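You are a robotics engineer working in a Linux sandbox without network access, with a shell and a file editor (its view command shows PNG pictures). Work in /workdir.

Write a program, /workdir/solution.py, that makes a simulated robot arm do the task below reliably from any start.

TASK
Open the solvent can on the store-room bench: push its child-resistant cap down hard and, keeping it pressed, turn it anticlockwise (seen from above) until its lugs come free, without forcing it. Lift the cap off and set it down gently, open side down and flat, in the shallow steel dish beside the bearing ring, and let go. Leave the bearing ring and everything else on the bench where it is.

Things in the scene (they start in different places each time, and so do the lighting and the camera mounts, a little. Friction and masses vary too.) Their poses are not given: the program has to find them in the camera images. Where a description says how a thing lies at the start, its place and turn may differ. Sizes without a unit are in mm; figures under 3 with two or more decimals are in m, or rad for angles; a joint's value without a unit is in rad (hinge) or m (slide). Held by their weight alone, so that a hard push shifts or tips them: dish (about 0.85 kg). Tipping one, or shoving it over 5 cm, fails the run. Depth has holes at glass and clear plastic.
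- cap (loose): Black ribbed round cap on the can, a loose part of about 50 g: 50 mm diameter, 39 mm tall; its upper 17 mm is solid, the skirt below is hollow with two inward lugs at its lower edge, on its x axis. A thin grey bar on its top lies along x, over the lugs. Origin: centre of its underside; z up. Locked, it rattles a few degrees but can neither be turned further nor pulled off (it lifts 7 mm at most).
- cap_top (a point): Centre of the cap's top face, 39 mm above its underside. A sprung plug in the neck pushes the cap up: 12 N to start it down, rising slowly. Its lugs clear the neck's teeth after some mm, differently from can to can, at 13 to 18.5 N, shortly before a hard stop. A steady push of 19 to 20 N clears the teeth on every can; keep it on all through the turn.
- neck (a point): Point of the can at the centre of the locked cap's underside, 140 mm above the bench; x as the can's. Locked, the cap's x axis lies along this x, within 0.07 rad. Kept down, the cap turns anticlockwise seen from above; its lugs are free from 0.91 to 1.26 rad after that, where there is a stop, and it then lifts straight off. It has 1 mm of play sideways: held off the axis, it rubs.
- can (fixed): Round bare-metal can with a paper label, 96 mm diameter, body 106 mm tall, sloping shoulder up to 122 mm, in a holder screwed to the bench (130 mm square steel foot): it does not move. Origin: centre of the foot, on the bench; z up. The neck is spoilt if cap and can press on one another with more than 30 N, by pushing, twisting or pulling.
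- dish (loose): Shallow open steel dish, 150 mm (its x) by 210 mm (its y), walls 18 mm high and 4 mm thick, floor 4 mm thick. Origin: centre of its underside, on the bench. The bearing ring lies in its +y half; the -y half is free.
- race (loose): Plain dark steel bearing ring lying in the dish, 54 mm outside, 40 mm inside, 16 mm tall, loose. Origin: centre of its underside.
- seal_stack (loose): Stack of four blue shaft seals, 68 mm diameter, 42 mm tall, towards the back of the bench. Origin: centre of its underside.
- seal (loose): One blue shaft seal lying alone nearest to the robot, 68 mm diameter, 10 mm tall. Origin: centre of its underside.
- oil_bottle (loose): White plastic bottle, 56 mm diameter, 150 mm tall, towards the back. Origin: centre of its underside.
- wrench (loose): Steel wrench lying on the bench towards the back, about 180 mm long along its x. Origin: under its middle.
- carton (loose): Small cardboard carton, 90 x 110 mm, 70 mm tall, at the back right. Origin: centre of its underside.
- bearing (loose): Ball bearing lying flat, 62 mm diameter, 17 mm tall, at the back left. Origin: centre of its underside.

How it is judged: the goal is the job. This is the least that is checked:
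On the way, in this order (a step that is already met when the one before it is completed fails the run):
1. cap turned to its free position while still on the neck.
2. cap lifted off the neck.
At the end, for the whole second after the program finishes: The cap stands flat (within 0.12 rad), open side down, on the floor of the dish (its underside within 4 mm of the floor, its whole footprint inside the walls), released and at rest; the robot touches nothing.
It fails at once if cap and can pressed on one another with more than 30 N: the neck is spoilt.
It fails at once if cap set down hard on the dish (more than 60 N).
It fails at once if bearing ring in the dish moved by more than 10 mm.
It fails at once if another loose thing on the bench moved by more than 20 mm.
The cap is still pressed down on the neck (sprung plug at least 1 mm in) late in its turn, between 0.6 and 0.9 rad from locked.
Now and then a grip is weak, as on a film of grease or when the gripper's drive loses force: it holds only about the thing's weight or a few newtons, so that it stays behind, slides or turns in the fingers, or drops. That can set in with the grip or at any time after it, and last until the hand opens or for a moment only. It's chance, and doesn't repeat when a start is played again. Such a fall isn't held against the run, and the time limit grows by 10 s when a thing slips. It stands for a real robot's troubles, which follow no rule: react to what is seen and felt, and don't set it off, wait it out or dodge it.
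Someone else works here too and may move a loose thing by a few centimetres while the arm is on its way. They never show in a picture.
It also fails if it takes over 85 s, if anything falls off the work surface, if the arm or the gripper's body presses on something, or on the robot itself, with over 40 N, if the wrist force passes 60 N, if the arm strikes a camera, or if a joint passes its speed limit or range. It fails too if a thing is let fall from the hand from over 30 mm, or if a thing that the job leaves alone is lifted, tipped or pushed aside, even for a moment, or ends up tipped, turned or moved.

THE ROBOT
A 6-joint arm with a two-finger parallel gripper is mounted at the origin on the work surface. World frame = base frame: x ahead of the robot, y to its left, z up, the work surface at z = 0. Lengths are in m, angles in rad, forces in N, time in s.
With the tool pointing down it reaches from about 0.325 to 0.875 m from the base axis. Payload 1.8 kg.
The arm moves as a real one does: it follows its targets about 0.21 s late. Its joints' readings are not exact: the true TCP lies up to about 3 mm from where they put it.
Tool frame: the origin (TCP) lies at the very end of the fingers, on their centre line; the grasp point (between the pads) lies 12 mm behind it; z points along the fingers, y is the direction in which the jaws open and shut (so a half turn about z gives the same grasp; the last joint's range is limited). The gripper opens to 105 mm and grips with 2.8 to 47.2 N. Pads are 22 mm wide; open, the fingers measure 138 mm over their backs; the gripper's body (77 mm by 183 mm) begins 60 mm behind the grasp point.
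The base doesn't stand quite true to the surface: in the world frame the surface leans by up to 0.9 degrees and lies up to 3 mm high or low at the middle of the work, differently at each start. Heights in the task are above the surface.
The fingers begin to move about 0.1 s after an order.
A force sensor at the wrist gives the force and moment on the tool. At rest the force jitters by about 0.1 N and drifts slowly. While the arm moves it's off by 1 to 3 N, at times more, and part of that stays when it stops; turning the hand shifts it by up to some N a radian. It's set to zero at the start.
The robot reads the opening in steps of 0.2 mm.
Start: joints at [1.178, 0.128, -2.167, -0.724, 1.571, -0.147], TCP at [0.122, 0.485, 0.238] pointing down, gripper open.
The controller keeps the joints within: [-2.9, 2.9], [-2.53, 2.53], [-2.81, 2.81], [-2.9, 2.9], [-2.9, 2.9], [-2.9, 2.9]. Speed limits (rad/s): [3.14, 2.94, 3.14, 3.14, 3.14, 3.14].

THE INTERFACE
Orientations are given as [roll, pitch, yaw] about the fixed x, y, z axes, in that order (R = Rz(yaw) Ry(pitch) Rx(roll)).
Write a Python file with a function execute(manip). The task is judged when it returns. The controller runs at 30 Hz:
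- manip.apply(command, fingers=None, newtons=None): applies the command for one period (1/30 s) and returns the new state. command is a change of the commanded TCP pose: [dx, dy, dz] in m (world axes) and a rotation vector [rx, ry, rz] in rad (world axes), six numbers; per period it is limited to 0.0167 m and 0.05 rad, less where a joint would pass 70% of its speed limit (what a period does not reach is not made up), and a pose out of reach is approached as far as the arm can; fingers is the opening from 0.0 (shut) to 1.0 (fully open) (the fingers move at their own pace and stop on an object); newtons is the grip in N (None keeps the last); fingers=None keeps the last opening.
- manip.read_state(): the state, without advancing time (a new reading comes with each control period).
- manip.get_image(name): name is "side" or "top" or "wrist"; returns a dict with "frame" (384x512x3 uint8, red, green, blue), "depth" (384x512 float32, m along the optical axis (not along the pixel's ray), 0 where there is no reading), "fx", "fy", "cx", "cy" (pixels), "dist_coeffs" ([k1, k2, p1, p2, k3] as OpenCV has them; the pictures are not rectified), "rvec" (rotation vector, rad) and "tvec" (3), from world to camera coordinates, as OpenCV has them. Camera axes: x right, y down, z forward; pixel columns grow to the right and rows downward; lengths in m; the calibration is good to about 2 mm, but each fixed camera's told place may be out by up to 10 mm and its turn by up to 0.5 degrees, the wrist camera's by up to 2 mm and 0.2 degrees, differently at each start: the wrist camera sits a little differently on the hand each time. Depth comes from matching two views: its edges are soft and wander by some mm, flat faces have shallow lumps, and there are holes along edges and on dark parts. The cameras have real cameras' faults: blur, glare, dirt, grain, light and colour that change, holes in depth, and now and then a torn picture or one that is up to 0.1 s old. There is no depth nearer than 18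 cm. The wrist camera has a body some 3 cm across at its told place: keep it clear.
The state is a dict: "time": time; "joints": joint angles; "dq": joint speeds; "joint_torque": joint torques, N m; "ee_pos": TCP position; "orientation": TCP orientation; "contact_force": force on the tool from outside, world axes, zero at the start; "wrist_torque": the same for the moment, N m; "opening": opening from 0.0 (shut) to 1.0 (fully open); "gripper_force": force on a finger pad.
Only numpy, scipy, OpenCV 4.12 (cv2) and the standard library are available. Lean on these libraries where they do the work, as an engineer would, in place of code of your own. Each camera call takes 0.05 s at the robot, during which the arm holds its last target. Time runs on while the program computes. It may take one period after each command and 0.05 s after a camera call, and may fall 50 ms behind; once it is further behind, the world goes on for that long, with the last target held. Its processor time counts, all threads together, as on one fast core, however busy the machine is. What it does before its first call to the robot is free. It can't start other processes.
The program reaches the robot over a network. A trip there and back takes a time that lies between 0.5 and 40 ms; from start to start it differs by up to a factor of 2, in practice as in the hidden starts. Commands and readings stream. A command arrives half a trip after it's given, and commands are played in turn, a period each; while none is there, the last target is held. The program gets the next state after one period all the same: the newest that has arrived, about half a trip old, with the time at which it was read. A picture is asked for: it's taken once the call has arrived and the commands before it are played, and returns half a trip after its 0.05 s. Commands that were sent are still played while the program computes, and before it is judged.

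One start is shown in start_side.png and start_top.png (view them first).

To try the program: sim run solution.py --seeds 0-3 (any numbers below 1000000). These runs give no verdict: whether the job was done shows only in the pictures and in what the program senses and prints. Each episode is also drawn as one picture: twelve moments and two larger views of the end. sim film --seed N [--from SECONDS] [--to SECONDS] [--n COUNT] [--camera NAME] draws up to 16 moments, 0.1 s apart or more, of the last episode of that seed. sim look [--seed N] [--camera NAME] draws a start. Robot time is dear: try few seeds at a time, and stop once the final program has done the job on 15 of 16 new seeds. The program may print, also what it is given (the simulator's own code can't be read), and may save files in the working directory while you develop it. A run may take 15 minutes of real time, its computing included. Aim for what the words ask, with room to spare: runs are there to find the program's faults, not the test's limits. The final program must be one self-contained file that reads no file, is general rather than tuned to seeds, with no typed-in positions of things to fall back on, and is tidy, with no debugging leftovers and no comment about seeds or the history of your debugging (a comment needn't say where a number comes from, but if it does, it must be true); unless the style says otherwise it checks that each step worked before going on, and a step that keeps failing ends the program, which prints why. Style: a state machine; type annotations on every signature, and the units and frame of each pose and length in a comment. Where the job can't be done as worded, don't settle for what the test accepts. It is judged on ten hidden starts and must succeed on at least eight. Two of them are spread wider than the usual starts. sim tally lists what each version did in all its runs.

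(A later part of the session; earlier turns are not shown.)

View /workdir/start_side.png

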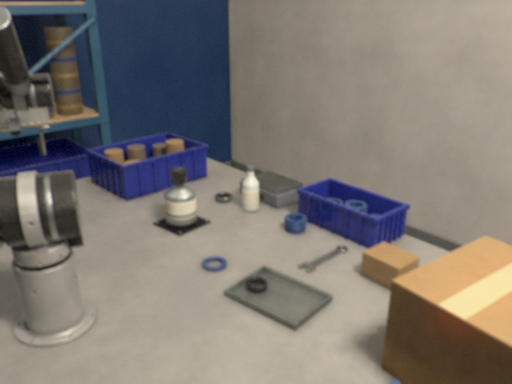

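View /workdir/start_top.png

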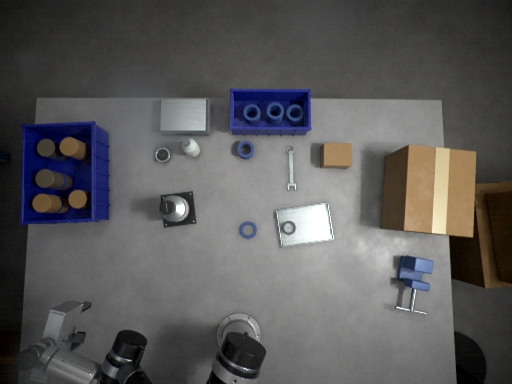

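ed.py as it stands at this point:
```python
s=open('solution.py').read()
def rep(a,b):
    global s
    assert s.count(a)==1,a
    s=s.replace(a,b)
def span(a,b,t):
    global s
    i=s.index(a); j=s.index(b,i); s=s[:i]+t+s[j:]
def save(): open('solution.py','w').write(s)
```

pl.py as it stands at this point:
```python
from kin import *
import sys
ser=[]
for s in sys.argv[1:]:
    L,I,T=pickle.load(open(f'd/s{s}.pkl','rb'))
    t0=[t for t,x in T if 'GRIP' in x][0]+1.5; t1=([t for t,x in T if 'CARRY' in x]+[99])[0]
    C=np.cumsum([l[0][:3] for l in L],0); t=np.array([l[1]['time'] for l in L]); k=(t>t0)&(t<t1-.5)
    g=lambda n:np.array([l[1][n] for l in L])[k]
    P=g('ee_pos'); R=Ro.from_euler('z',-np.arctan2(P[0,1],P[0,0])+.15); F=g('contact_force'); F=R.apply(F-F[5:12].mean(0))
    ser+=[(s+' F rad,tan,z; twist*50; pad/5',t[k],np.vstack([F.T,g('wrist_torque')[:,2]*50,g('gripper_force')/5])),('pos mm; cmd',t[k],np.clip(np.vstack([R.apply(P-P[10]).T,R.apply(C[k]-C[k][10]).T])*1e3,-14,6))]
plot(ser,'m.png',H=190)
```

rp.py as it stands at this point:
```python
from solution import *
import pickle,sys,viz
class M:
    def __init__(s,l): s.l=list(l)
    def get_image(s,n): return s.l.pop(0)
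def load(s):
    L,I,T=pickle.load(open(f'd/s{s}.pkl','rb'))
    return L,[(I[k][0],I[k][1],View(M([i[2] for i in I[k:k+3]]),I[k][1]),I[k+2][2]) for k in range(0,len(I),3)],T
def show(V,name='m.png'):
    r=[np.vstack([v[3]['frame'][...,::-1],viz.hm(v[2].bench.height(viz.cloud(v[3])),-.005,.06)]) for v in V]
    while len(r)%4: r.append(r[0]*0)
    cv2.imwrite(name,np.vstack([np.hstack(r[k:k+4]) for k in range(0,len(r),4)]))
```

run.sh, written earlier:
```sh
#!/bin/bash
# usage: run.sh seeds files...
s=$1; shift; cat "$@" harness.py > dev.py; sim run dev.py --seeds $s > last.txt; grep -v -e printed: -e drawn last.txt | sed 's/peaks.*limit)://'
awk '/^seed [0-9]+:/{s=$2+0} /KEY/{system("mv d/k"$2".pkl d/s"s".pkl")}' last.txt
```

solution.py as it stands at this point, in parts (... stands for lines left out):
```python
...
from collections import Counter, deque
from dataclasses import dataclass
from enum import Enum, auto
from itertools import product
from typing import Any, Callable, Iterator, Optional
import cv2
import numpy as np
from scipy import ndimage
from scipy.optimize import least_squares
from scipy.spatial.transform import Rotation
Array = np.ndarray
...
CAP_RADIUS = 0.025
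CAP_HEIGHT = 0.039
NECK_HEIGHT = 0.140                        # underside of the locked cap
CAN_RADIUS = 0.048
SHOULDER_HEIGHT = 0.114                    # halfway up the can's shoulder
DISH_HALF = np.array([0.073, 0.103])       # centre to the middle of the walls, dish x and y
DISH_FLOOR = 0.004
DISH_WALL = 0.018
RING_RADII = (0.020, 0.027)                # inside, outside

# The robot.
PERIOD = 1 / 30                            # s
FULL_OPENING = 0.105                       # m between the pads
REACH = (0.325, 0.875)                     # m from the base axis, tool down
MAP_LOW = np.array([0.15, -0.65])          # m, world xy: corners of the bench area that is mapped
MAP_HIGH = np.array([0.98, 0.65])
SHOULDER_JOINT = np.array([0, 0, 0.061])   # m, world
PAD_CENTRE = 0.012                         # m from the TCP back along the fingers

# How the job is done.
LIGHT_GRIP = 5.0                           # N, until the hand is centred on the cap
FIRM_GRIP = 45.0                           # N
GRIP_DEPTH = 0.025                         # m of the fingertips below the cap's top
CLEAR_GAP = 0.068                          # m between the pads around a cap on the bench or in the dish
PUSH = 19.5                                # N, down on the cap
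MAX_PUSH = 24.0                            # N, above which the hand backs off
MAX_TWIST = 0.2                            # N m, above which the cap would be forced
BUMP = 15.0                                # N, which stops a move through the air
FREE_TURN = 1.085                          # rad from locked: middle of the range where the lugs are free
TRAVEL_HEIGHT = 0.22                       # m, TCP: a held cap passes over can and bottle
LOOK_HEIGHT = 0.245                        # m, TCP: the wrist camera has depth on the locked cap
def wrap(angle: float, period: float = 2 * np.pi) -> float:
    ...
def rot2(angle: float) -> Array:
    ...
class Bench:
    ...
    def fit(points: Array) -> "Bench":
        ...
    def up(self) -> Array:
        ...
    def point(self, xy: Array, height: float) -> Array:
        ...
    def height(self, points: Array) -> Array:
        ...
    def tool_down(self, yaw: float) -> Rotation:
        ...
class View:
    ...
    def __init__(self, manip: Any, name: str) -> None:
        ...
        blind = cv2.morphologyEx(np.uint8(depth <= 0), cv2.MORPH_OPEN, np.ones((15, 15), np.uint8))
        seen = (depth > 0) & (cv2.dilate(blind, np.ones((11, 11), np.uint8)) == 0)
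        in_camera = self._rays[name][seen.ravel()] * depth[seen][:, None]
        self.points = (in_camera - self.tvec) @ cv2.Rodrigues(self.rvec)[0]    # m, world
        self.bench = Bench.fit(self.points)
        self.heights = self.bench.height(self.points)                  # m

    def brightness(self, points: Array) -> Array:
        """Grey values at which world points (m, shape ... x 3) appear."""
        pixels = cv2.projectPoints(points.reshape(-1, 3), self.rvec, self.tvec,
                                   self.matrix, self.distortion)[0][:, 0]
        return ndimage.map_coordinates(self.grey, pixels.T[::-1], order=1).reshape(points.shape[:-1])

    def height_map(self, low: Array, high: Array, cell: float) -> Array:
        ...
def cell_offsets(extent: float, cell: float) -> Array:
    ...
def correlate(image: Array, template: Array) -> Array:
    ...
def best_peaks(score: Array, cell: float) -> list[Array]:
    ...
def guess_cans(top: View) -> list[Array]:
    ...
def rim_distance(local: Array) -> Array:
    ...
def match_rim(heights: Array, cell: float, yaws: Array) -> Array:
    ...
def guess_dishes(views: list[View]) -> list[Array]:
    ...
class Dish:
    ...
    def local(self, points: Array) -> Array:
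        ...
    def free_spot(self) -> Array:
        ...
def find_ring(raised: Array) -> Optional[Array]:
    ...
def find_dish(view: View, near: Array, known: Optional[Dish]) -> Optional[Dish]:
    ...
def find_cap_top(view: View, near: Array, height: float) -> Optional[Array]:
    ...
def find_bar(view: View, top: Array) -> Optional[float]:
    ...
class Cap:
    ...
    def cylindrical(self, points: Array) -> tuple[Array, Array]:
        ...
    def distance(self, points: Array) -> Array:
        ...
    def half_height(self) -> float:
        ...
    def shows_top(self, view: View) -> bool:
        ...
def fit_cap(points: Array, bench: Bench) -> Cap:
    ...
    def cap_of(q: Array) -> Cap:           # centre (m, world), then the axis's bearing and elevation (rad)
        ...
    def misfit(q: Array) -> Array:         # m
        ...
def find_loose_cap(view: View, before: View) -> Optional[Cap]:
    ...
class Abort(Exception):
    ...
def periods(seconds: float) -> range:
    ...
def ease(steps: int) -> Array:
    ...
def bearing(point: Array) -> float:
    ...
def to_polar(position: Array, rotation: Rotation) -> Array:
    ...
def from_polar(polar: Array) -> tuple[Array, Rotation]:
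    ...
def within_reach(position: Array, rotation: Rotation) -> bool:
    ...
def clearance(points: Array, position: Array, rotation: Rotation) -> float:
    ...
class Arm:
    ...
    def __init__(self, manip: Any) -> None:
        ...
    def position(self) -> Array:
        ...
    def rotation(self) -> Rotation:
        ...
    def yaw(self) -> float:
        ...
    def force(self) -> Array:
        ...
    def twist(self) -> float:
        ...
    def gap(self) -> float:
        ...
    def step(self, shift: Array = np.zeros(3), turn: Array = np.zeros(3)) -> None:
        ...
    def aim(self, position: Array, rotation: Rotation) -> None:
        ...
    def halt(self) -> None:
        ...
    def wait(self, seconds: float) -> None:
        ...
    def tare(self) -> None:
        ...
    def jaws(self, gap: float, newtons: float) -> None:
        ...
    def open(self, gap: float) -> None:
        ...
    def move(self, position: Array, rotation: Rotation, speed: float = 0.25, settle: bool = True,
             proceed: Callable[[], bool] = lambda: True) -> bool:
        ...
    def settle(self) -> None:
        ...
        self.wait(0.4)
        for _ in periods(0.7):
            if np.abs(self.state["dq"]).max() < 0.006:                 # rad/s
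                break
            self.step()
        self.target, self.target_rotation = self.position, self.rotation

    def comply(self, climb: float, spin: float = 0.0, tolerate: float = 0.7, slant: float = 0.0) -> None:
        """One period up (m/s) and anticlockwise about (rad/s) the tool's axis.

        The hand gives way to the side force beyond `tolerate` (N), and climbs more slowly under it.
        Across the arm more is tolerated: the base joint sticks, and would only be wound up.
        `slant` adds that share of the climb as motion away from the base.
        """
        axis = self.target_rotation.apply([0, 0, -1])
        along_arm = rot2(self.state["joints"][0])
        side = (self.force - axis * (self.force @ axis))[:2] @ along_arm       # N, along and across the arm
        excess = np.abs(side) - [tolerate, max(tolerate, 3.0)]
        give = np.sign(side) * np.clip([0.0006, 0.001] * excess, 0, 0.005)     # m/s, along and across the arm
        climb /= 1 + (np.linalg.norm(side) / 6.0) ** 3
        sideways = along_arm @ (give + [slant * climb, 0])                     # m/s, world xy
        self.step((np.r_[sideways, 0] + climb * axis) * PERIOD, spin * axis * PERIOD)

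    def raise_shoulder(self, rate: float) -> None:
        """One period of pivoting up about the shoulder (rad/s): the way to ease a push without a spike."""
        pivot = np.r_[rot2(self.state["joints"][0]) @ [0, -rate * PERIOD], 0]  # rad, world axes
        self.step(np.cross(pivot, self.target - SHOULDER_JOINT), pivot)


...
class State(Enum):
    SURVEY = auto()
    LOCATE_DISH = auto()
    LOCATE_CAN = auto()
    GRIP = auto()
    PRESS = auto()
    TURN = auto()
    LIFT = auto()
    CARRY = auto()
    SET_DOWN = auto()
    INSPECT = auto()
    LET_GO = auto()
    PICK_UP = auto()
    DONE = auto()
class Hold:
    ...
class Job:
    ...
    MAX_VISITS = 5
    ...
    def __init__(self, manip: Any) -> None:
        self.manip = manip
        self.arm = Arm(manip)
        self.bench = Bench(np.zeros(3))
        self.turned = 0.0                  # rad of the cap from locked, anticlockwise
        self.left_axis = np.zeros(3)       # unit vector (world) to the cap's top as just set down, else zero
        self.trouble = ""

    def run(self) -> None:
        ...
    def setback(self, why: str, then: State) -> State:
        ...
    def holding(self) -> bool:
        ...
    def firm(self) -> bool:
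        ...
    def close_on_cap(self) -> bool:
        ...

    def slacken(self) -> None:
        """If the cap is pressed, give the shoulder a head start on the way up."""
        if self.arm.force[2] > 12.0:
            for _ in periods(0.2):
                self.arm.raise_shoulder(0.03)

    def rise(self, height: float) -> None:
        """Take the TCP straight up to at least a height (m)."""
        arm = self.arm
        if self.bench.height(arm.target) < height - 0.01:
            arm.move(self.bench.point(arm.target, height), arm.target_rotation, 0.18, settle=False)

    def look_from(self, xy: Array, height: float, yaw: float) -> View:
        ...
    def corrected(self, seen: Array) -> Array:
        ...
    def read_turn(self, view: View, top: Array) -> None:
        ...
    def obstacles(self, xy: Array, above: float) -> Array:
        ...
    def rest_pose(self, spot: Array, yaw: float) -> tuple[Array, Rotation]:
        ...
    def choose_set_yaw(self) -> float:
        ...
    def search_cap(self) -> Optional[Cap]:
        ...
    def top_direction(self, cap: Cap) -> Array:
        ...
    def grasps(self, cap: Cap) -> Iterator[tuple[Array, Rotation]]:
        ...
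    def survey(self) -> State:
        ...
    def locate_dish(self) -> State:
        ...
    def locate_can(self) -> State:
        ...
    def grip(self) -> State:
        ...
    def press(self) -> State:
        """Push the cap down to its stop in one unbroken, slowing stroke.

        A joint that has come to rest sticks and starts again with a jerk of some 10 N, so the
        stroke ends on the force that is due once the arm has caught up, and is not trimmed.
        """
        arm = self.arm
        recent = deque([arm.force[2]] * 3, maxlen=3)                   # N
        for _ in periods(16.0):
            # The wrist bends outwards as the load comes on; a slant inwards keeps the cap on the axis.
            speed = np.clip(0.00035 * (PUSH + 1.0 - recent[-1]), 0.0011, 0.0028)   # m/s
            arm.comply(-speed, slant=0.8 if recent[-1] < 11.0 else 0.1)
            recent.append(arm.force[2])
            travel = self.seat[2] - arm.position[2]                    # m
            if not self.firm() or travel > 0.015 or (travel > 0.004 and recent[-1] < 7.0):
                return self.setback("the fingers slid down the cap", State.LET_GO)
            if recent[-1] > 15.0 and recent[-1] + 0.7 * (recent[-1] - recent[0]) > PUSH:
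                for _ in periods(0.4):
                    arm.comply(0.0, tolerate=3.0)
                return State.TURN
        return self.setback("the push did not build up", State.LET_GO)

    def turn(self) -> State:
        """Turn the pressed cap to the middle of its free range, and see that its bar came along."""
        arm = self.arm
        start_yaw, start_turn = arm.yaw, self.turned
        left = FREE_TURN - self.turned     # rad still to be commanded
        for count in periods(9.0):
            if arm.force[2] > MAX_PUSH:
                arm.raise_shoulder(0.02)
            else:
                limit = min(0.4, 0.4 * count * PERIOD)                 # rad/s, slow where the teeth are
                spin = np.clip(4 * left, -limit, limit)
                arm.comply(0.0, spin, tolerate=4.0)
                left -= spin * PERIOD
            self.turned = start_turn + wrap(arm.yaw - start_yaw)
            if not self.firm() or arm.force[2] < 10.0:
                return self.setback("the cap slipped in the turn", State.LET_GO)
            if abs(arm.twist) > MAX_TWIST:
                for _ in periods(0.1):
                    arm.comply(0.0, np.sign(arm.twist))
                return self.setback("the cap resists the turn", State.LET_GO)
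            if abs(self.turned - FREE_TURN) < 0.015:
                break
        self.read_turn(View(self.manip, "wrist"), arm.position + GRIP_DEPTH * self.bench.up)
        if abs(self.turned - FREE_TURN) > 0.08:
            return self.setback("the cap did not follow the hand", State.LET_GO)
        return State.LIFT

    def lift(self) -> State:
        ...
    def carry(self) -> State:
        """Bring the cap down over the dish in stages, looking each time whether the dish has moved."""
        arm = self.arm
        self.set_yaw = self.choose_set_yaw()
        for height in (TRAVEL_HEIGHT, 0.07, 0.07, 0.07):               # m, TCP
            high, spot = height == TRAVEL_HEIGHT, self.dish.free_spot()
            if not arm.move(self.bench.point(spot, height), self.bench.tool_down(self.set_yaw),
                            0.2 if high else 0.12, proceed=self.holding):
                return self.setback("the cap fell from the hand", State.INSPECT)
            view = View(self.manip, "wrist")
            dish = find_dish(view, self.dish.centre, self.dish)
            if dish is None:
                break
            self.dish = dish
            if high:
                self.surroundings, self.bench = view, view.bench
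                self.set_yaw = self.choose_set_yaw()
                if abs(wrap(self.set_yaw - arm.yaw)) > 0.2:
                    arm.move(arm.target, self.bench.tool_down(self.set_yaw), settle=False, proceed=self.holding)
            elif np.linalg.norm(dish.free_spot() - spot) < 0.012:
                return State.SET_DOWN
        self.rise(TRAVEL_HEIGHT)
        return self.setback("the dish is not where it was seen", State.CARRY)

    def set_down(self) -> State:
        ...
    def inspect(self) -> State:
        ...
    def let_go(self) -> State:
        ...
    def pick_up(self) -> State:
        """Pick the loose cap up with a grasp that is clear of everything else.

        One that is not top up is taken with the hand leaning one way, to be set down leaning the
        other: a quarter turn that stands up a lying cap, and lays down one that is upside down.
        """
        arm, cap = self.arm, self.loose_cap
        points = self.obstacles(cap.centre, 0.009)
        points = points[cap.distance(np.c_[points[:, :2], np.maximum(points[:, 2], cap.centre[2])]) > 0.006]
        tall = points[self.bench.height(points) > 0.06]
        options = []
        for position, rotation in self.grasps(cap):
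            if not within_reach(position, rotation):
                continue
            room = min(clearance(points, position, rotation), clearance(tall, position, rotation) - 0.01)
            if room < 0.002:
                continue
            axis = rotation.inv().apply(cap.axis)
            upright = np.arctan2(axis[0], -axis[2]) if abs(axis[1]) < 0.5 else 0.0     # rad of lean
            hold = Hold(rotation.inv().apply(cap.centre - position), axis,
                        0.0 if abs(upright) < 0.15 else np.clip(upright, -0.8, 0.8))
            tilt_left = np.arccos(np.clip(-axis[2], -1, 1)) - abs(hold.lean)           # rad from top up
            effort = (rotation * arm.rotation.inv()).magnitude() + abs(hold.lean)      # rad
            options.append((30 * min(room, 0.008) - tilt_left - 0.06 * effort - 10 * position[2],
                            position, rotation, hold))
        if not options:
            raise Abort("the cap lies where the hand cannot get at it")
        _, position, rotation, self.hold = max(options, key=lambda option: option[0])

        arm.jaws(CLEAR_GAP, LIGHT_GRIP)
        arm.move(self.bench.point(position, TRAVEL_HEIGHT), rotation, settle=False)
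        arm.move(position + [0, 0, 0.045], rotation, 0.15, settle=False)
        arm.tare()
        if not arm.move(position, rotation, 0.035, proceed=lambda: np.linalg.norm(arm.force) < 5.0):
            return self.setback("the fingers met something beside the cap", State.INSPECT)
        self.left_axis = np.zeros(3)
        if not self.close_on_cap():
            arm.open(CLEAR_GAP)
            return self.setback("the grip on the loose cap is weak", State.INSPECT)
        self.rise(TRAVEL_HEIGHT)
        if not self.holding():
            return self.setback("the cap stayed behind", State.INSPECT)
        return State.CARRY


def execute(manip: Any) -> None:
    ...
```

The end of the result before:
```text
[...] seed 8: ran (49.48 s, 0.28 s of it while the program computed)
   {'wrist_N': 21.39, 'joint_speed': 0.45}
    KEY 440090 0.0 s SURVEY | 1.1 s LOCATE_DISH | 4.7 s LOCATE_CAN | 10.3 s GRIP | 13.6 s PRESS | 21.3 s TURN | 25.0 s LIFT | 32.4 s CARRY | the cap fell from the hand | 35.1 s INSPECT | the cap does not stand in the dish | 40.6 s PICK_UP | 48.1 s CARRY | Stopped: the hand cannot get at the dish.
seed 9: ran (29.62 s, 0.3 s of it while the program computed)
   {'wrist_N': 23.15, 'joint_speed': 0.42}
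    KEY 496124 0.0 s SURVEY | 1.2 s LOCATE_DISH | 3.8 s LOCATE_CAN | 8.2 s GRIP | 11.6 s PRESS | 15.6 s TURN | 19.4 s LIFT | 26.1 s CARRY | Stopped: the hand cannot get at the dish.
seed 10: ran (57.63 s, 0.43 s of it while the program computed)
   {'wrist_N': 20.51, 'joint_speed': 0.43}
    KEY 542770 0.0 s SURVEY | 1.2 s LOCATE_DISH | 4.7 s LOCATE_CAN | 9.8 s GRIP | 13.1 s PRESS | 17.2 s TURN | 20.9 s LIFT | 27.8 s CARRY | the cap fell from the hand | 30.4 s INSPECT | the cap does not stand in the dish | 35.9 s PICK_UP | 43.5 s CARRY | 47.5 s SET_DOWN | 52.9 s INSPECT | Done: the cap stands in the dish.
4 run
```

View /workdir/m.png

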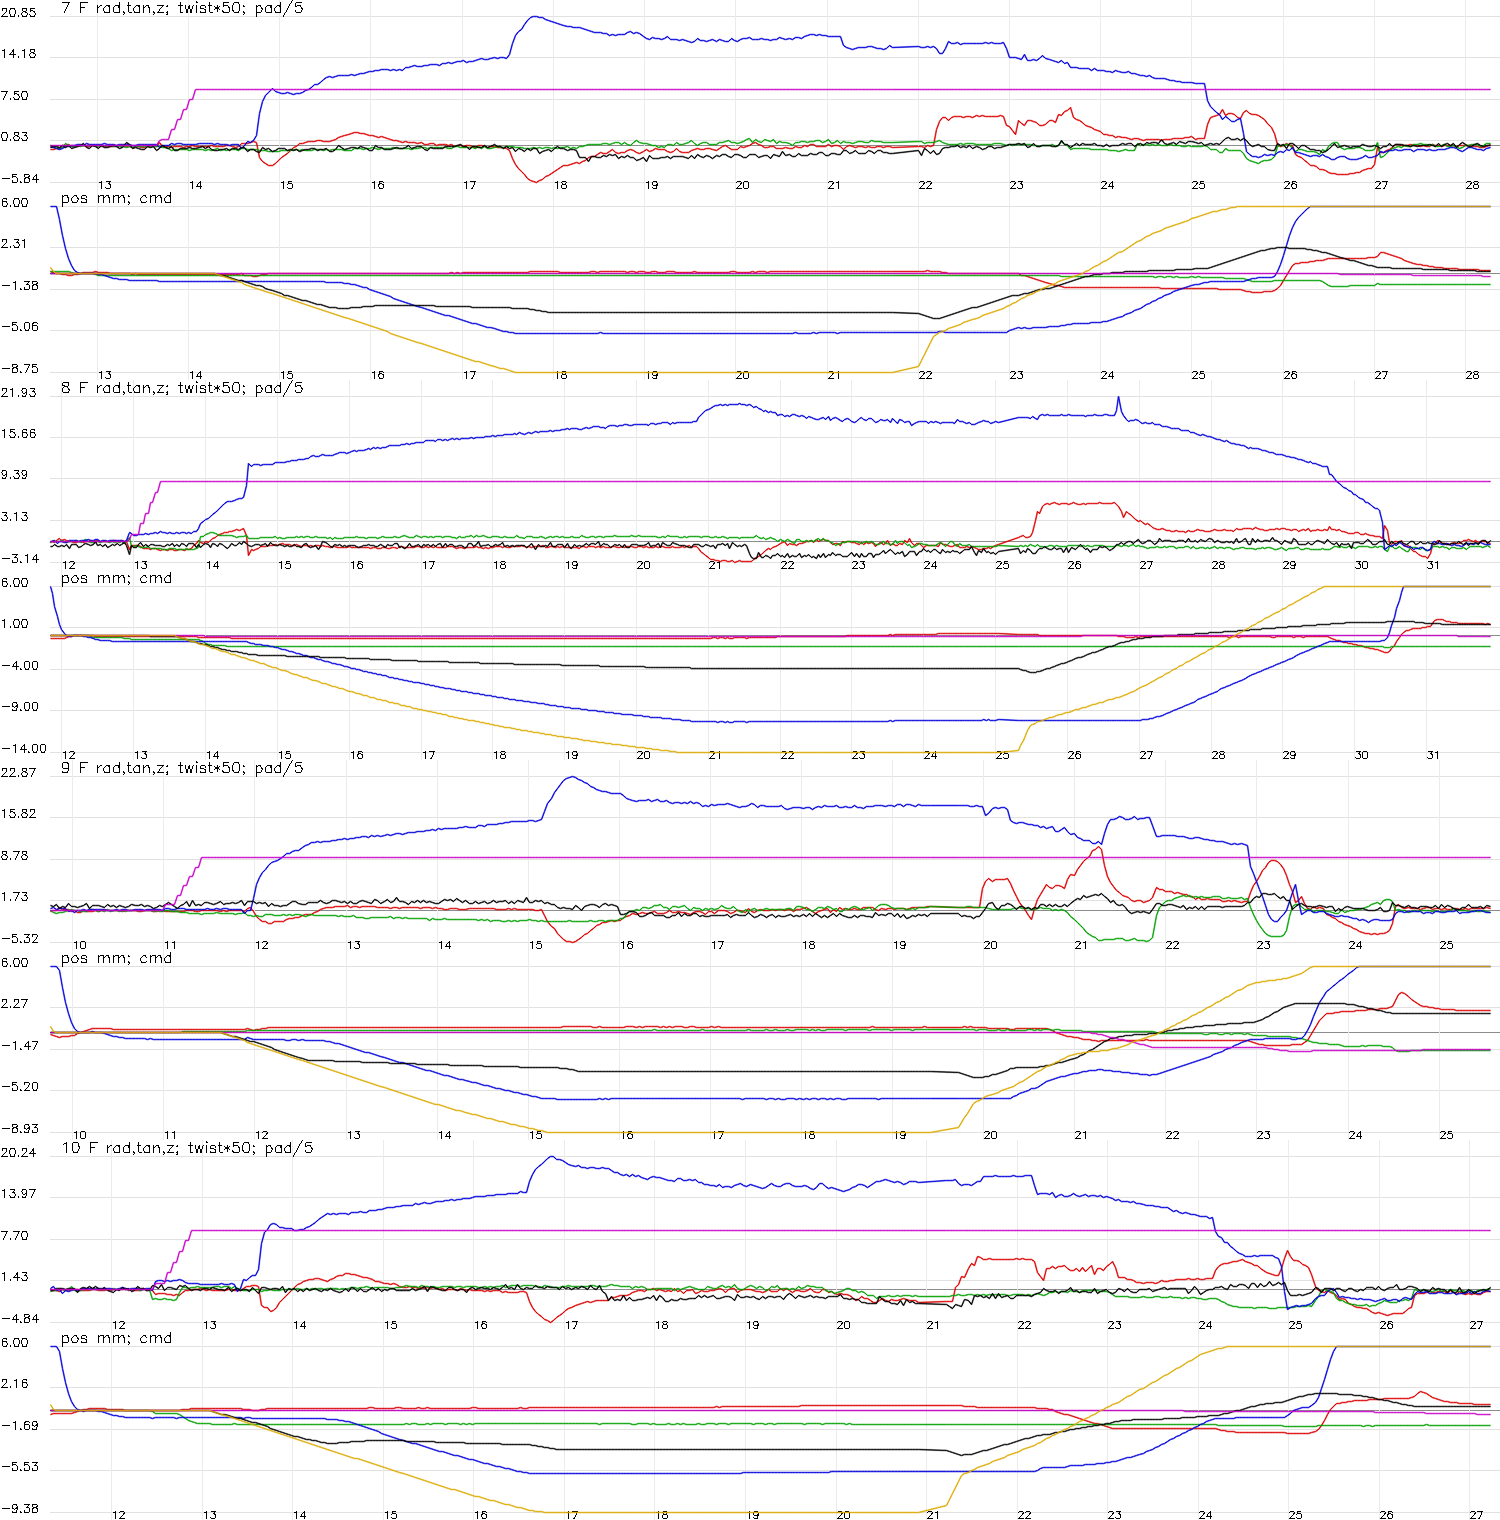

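```bash
cd /workdir; python3 - <<'E'
from ed import *
rep("SHOULDER_JOINT = np.array([0, 0, 0.061])   # m, world\n","SHOULDER_JOINT = np.array([0, 0, 0.278])   # m, world\nWRIST_JOINT = (-0.203, 0.217)              # m from the TCP, tool down: along the arm, and up\n")
span("    def raise_shoulder","\n\n# ------",'''    def pivot(self, shoulder: float = 0.0, wrist: float = 0.0, spin: float = 0.0) -> None:
        """One period of single joints' turns (rad), which leaves the other joints at rest.

        `shoulder` and `wrist` raise the hand; `spin` turns it anticlockwise about its own axis.
        """
        along, across = np.c_[rot2(self.state["joints"][0]).T, [0, 0]]         # unit vectors, world
        wrist_joint = self.target + WRIST_JOINT[0] * along + [0, 0, WRIST_JOINT[1]]   # m, world
        lever = shoulder * (self.target - SHOULDER_JOINT) + wrist * (self.target - wrist_joint)
        self.step(np.cross(lever, across),
                  spin * self.target_rotation.apply([0, 0, -1]) - (shoulder + wrist) * across)
''')
rep('''    def comply(self, climb: float, spin: float = 0.0, tolerate: float = 0.7, slant: float = 0.0) -> None:
        """One period up (m/s) and anticlockwise about (rad/s) the tool's axis.''','''    def comply(self, climb: float, tolerate: float = 0.7, slant: float = 0.0) -> None:
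        """One period of climbing (m/s) along the tool's axis.''')
rep("climb * axis) * PERIOD, spin * axis * PERIOD)","climb * axis) * PERIOD)")
span('        along_arm = rot2','        excess =','        side = self.side_force\n')
rep("sideways = along_arm @ (give + [slant * climb, 0])                     #",'sideways = rot2(self.state["joints"][0]) @ (give + [slant * climb, 0])  #')
rep('''    @property
    def twist''','''    @property
    def side_force(self) -> Array:
        """The part of the force (N) square to the tool: along the arm outwards, and across it."""
        axis = self.rotation.apply([0, 0, -1])
        return (self.force - axis * (self.force @ axis))[:2] @ rot2(self.state["joints"][0])

    @property
    def twist''')
span('        """If the cap is pressed','    def rise(self','''        """Take back the wrist's trim and give the shoulder a head start, so that a push ends without a spike."""
        shoulder = 0.006 if self.arm.force[2] > 12.0 else 0.0          # rad
        steps = periods(0.2)
        for _ in steps:
            self.arm.pivot(shoulder / len(steps), self.trim / len(steps))
        self.trim = 0.0

''')
rep('''        self.left_axis = np.zeros(3)       #''','''        self.trim = 0.0                    # rad by which the wrist joint is wound down to keep the push on
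        self.left_axis = np.zeros(3)       #''')
rep('''and see that its bar came along."""''','''and see that its bar came along.

        The push is kept on with the wrist joint alone, which has the least friction.
        """''')
rep(", and is not trimmed.",".")
span("            if arm.force[2] > MAX_PUSH:","            self.turned = start_turn",'''            if arm.force[2] > MAX_PUSH:
                arm.pivot(shoulder=0.02 * PERIOD)
            elif np.abs(arm.side_force).max() > 6.0:
                arm.comply(0.0, tolerate=3.0)
            else:
                limit = min(0.4, 0.4 * count * PERIOD)                 # rad/s, slow where the teeth are
                spin = np.clip(4 * left, -limit, limit) * PERIOD       # rad
                # Side friction props up part of the push; that part goes once the cap turns.
                lack = PUSH - arm.force[2] - min(arm.side_force[0], 0.0)       # N
                trim = np.clip(self.trim + 0.006 * lack * PERIOD, -0.003, 0.010)
                arm.pivot(wrist=self.trim - trim, spin=spin)
                self.trim, left = trim, left - spin
''')
rep("arm.comply(0.0, np.sign(arm.twist))","arm.pivot(spin=np.sign(arm.twist) * PERIOD)")
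rep('''        self.left_axis = np.zeros(3)
        if not''','''        self.left_axis = np.zeros(3)
        self.surroundings.erase(cap.centre, 0.04)
        if not''')
rep('''    def brightness(''','''    def erase(self, centre: Array, radius: float) -> None:
        """Forget what was seen within a radius (m) of a world point (m)."""
        keep = np.linalg.norm(self.points - centre, axis=1) > radius
        self.points, self.heights = self.points[keep], self.heights[keep]

    def brightness(''')
span("            if not arm.move(self.bench.point(spot, height)","            dish = find_dish(view, self.dish.centre",'''            arm.move(self.bench.point(spot, height), self.bench.tool_down(self.set_yaw),
                     0.2 if high else 0.12, proceed=self.holding)
            view = View(self.manip, "wrist")
            arm.step()
            if not self.holding():
                return self.setback("the cap fell from the hand", State.INSPECT)
''')
save()
E
./run.sh 7-10 solution.py f_drop.py; python3 pl.py 7 8 9 10
```

View /workdir/m.png

```text
seed 7: ran (79.98 s, 0.6 s of it while the program computed)
   {'wrist_N': 21.49, 'joint_speed': 0.47}
    KEY 278940 0.0 s SURVEY | 1.1 s LOCATE_DISH | 4.9 s LOCATE_CAN | 11.0 s GRIP | 14.3 s PRESS | 18.0 s TURN | 21.7 s LIFT | 28.4 s CARRY | the cap fell from the hand | 31.3 s INSPECT | the cap does not stand in the dish | 34.6 s PICK_UP | 42.1 s CARRY | 46.7 s SET_DOWN | 52.5 s INSPECT | the cap does not stand in the dish | 55.5 s PICK_UP | 61.9 s CARRY | 69.7 s SET_DOWN | 75.3 s INSPECT | Done: the cap stands in the dish.
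seed 8: ran (64.42 s, 0.33 s of it while the program computed)
   {'wrist_N': 20.86, 'joint_speed': 0.44}
    KEY 440090 0.0 s SURVEY | 1.1 s LOCATE_DISH | 4.7 s LOCATE_CAN | 10.3 s GRIP | 13.5 s PRESS | 21.2 s TURN | the cap slipped in the turn | 23.1 s LET_GO | 28.3 s GRIP | 34.1 s PRESS | 38.2 s TURN | 40.6 s LIFT | 48.2 s CARRY | the cap fell from the hand | 51.1 s INSPECT | the cap does not stand in the dish | 56.8 s PICK_UP | 63.0 s CARRY | Stopped: the hand cannot get at the dish.
seed 9: stopped at 59.67 s: the program stopped with an error, or used up its computing time (59.67 s, 0.28 s of it while the program computed)
   {'wrist_N': 23.31, 'joint_speed': 0.44}
    Traceback (most recent call last):
      File "/workdir/dev.py", line 1085, in execute
        pickle.dump((L,I,T),open(f'd/k{key}.pkl','wb'))
        ~~~~~~~~~~~^^^^^^^^^^^^^^^^^^^^^^^^^^^^^^^^^^^^
    OSError: [Errno 27] File too large
    KEY 496124 0.0 s SURVEY | 1.2 s LOCATE_DISH | 3.8 s LOCATE_CAN | 8.3 s GRIP | 11.7 s PRESS | 15.5 s TURN | 19.3 s LIFT | 26.3 s CARRY | the cap fell from the hand | 28.5 s INSPECT | the cap does not stand in the dish | 33.8 s PICK_UP | 41.2 s CARRY | the dish is not where it was seen | 46.8 s CARRY | the dish is not where it was seen | 51.1 s CARRY | the dish is not where it was seen | 55.4 s CARRY | the dish is not where it was seen | Stopped: the dish is not where it was seen, after 5 tries at CARRY.
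seed 10: ran (77.57 s, 0.72 s of it while the program computed)
   {'wrist_N': 20.75, 'joint_speed': 0.43}
    KEY 542770 0.0 s SURVEY | 1.2 s LOCATE_DISH | 4.7 s LOCATE_CAN | 9.8 s GRIP | 13.1 s PRESS | 17.1 s TURN | 20.9 s LIFT | 27.6 s CARRY | the cap fell from the hand | 30.6 s INSPECT | the cap does not stand in the dish | 34.3 s PICK_UP | 41.4 s CARRY | 48.1 s SET_DOWN | 54.1 s INSPECT | the cap does not stand in the dish | 57.0 s PICK_UP | 63.4 s CARRY | 67.5 s SET_DOWN | 72.9 s INSPECT | Done: the cap stands in the dish.
4 run
Traceback (most recent call last):
  File "/workdir/pl.py", line 5, in <module>
    L,I,T=pickle.load(open(f'd/s{s}.pkl','rb'))
          ~~~~~~~~~~~^^^^^^^^^^^^^^^^^^^^^^^^^^
_pickle.UnpicklingError: pickle data was truncated
```

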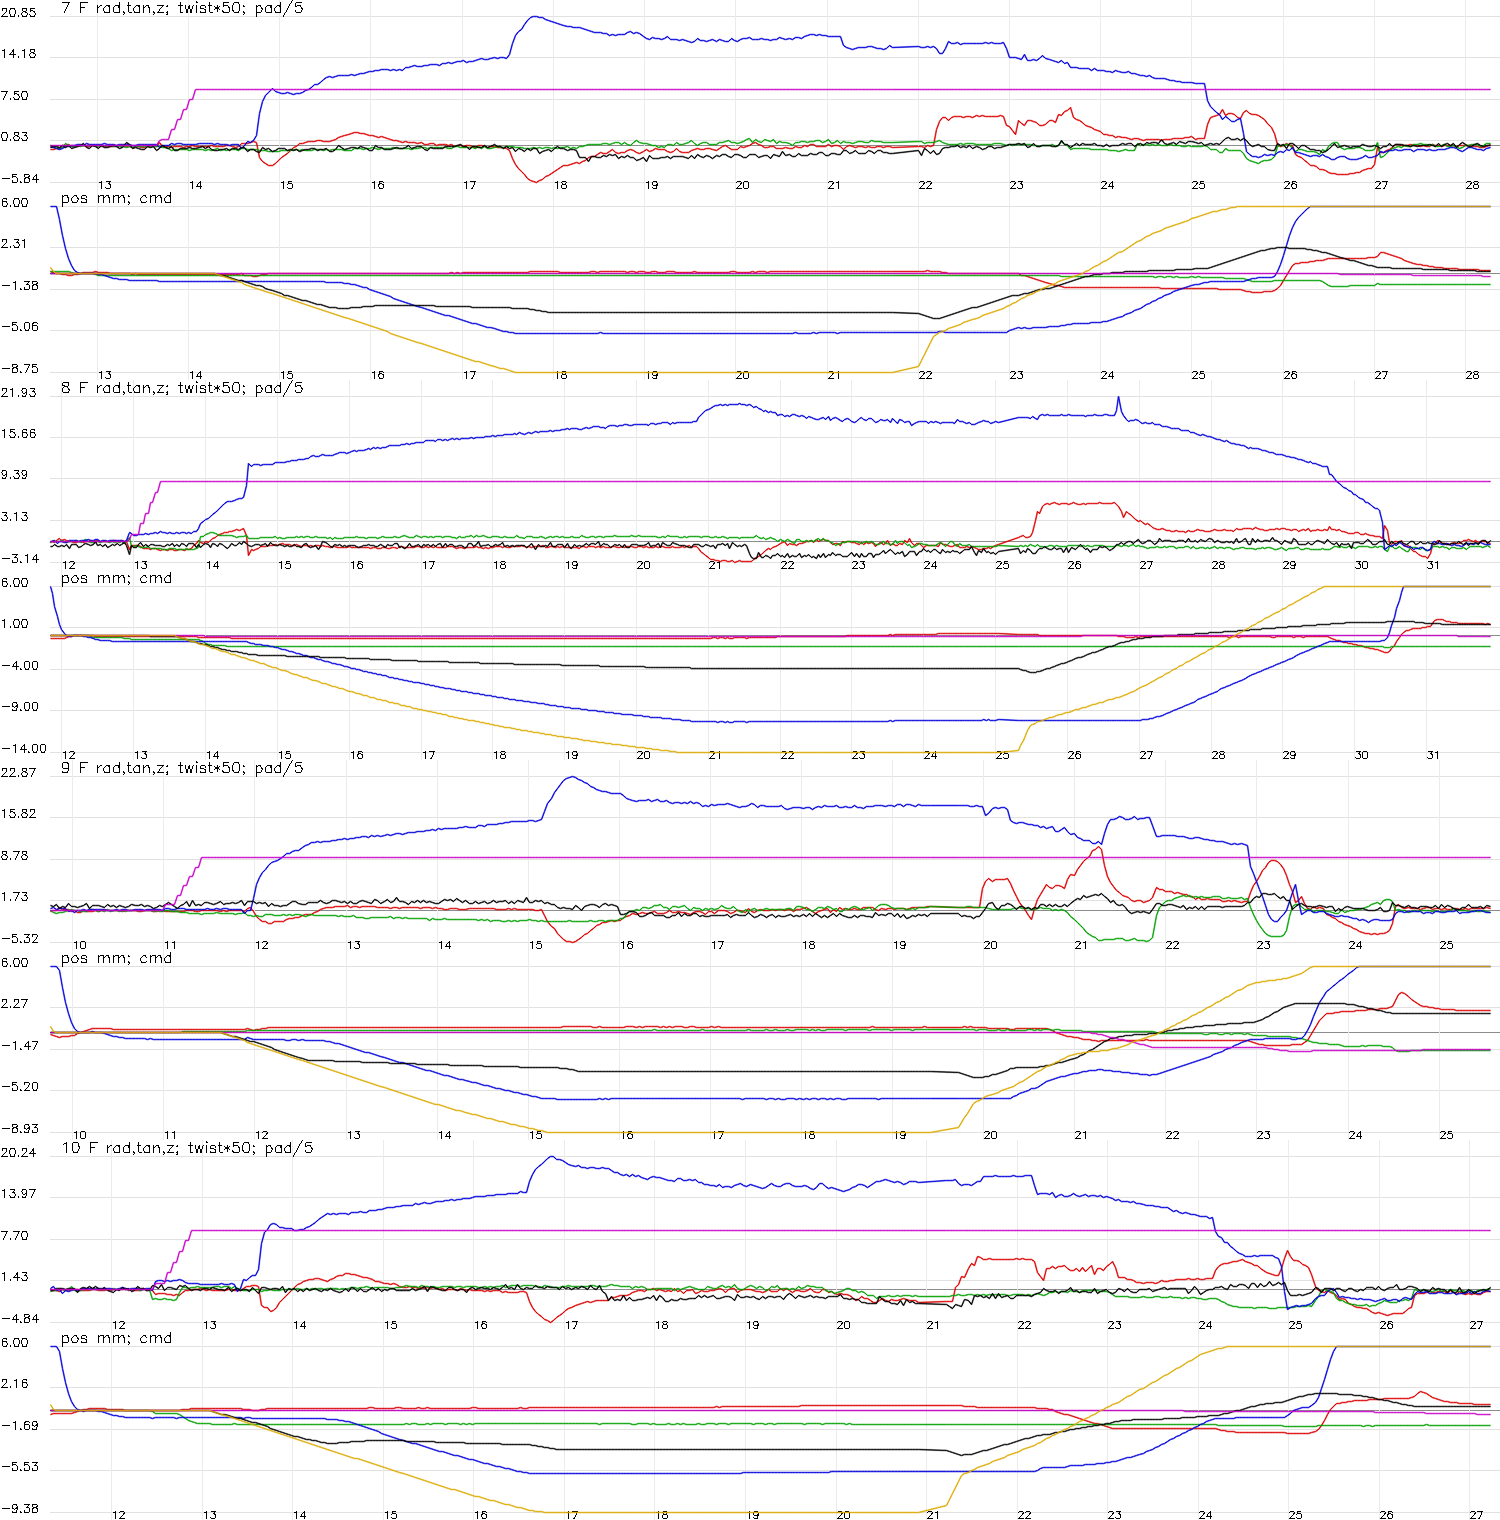

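```bash
cd /workdir; wc -l solution.py; grep -o "def [a-z_0-9]*" solution.py | sort | uniq -d; sed -i "s/pickle.dump((L,I,T)/pickle.dump((L,I[:42],T)/" harness.py; python3 pl.py 7 8 10; sim film --seed 9 --from 33 --to 48 --n 12 --camera wrist | tee o.txt; cp $(awk '{print $NF}' o.txt|tail -1) f9.png; python3 -c "
from rp import *
L,V,T=load(8);print([v[0] for v in V]);show(V[-4:],'m0.png')
d=find_dish(V[2][2],guess_dishes([V[0][2],V[1][2]])[0],None);print(d)
for v in V[-4:]:
  e=find_dish(v[2],d.centre,d);print(e); w=v[2]; k=(np.linalg.norm(w.points[:,:2]-d.free_spot(),axis=1)<.08)&(w.heights>.03);print(k.sum(),w.heights[k][:20].round(3))
"
```

View /workdir/m.png

View /workdir/m0.png

View /workdir/f9.png

```text
1057 solution.py
def __init__
picture: /workdir/pics/part_0_9.png
[0, 0, 4.7167, 7.8083, 10.3, 28.325, 40.6417, 50.7667, 52.6917, 54.4167, 56.7833]
Dish(centre=array([ 0.41766903, -0.24298308]), yaw=np.float64(3.0404488924052195), ring=array([-0.003, -0.065]))
Dish(centre=array([ 0.41603715, -0.24249837]), yaw=np.float64(3.0406136116495857), ring=array([-0.001, -0.065]))
2033 [0.031 0.03  0.03  0.031 0.031 0.031 0.032 0.032 0.031 0.032 0.031 0.031
 0.03  0.03  0.03  0.031 0.03  0.031 0.032 0.033]
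Dish(centre=array([ 0.41610171, -0.24248764]), yaw=np.float64(3.041082517633709), ring=array([-0.003, -0.065]))
2059 [0.03  0.032 0.032 0.034 0.032 0.033 0.033 0.032 0.033 0.032 0.031 0.033
 0.032 0.03  0.032 0.031 0.032 0.033 0.032 0.032]
Dish(centre=array([ 0.41838332, -0.24308387]), yaw=np.float64(3.0421990458109387), ring=array([-0.001, -0.065]))
2116 [0.031 0.032 0.031 0.033 0.034 0.036 0.036 0.036 0.035 0.033 0.033 0.035
 0.036 0.037 0.038 0.039 0.04  0.041 0.039 0.038]
Dish(centre=array([ 0.41890758, -0.24156286]), yaw=np.float64(3.042300029913899), ring=array([-0.003, -0.065]))
2057 [0.03  0.033 0.032 0.032 0.032 0.033 0.031 0.03  0.031 0.031 0.031 0.03
 0.031 0.031 0.032 0.033 0.033 0.033 0.033 0.033]
```

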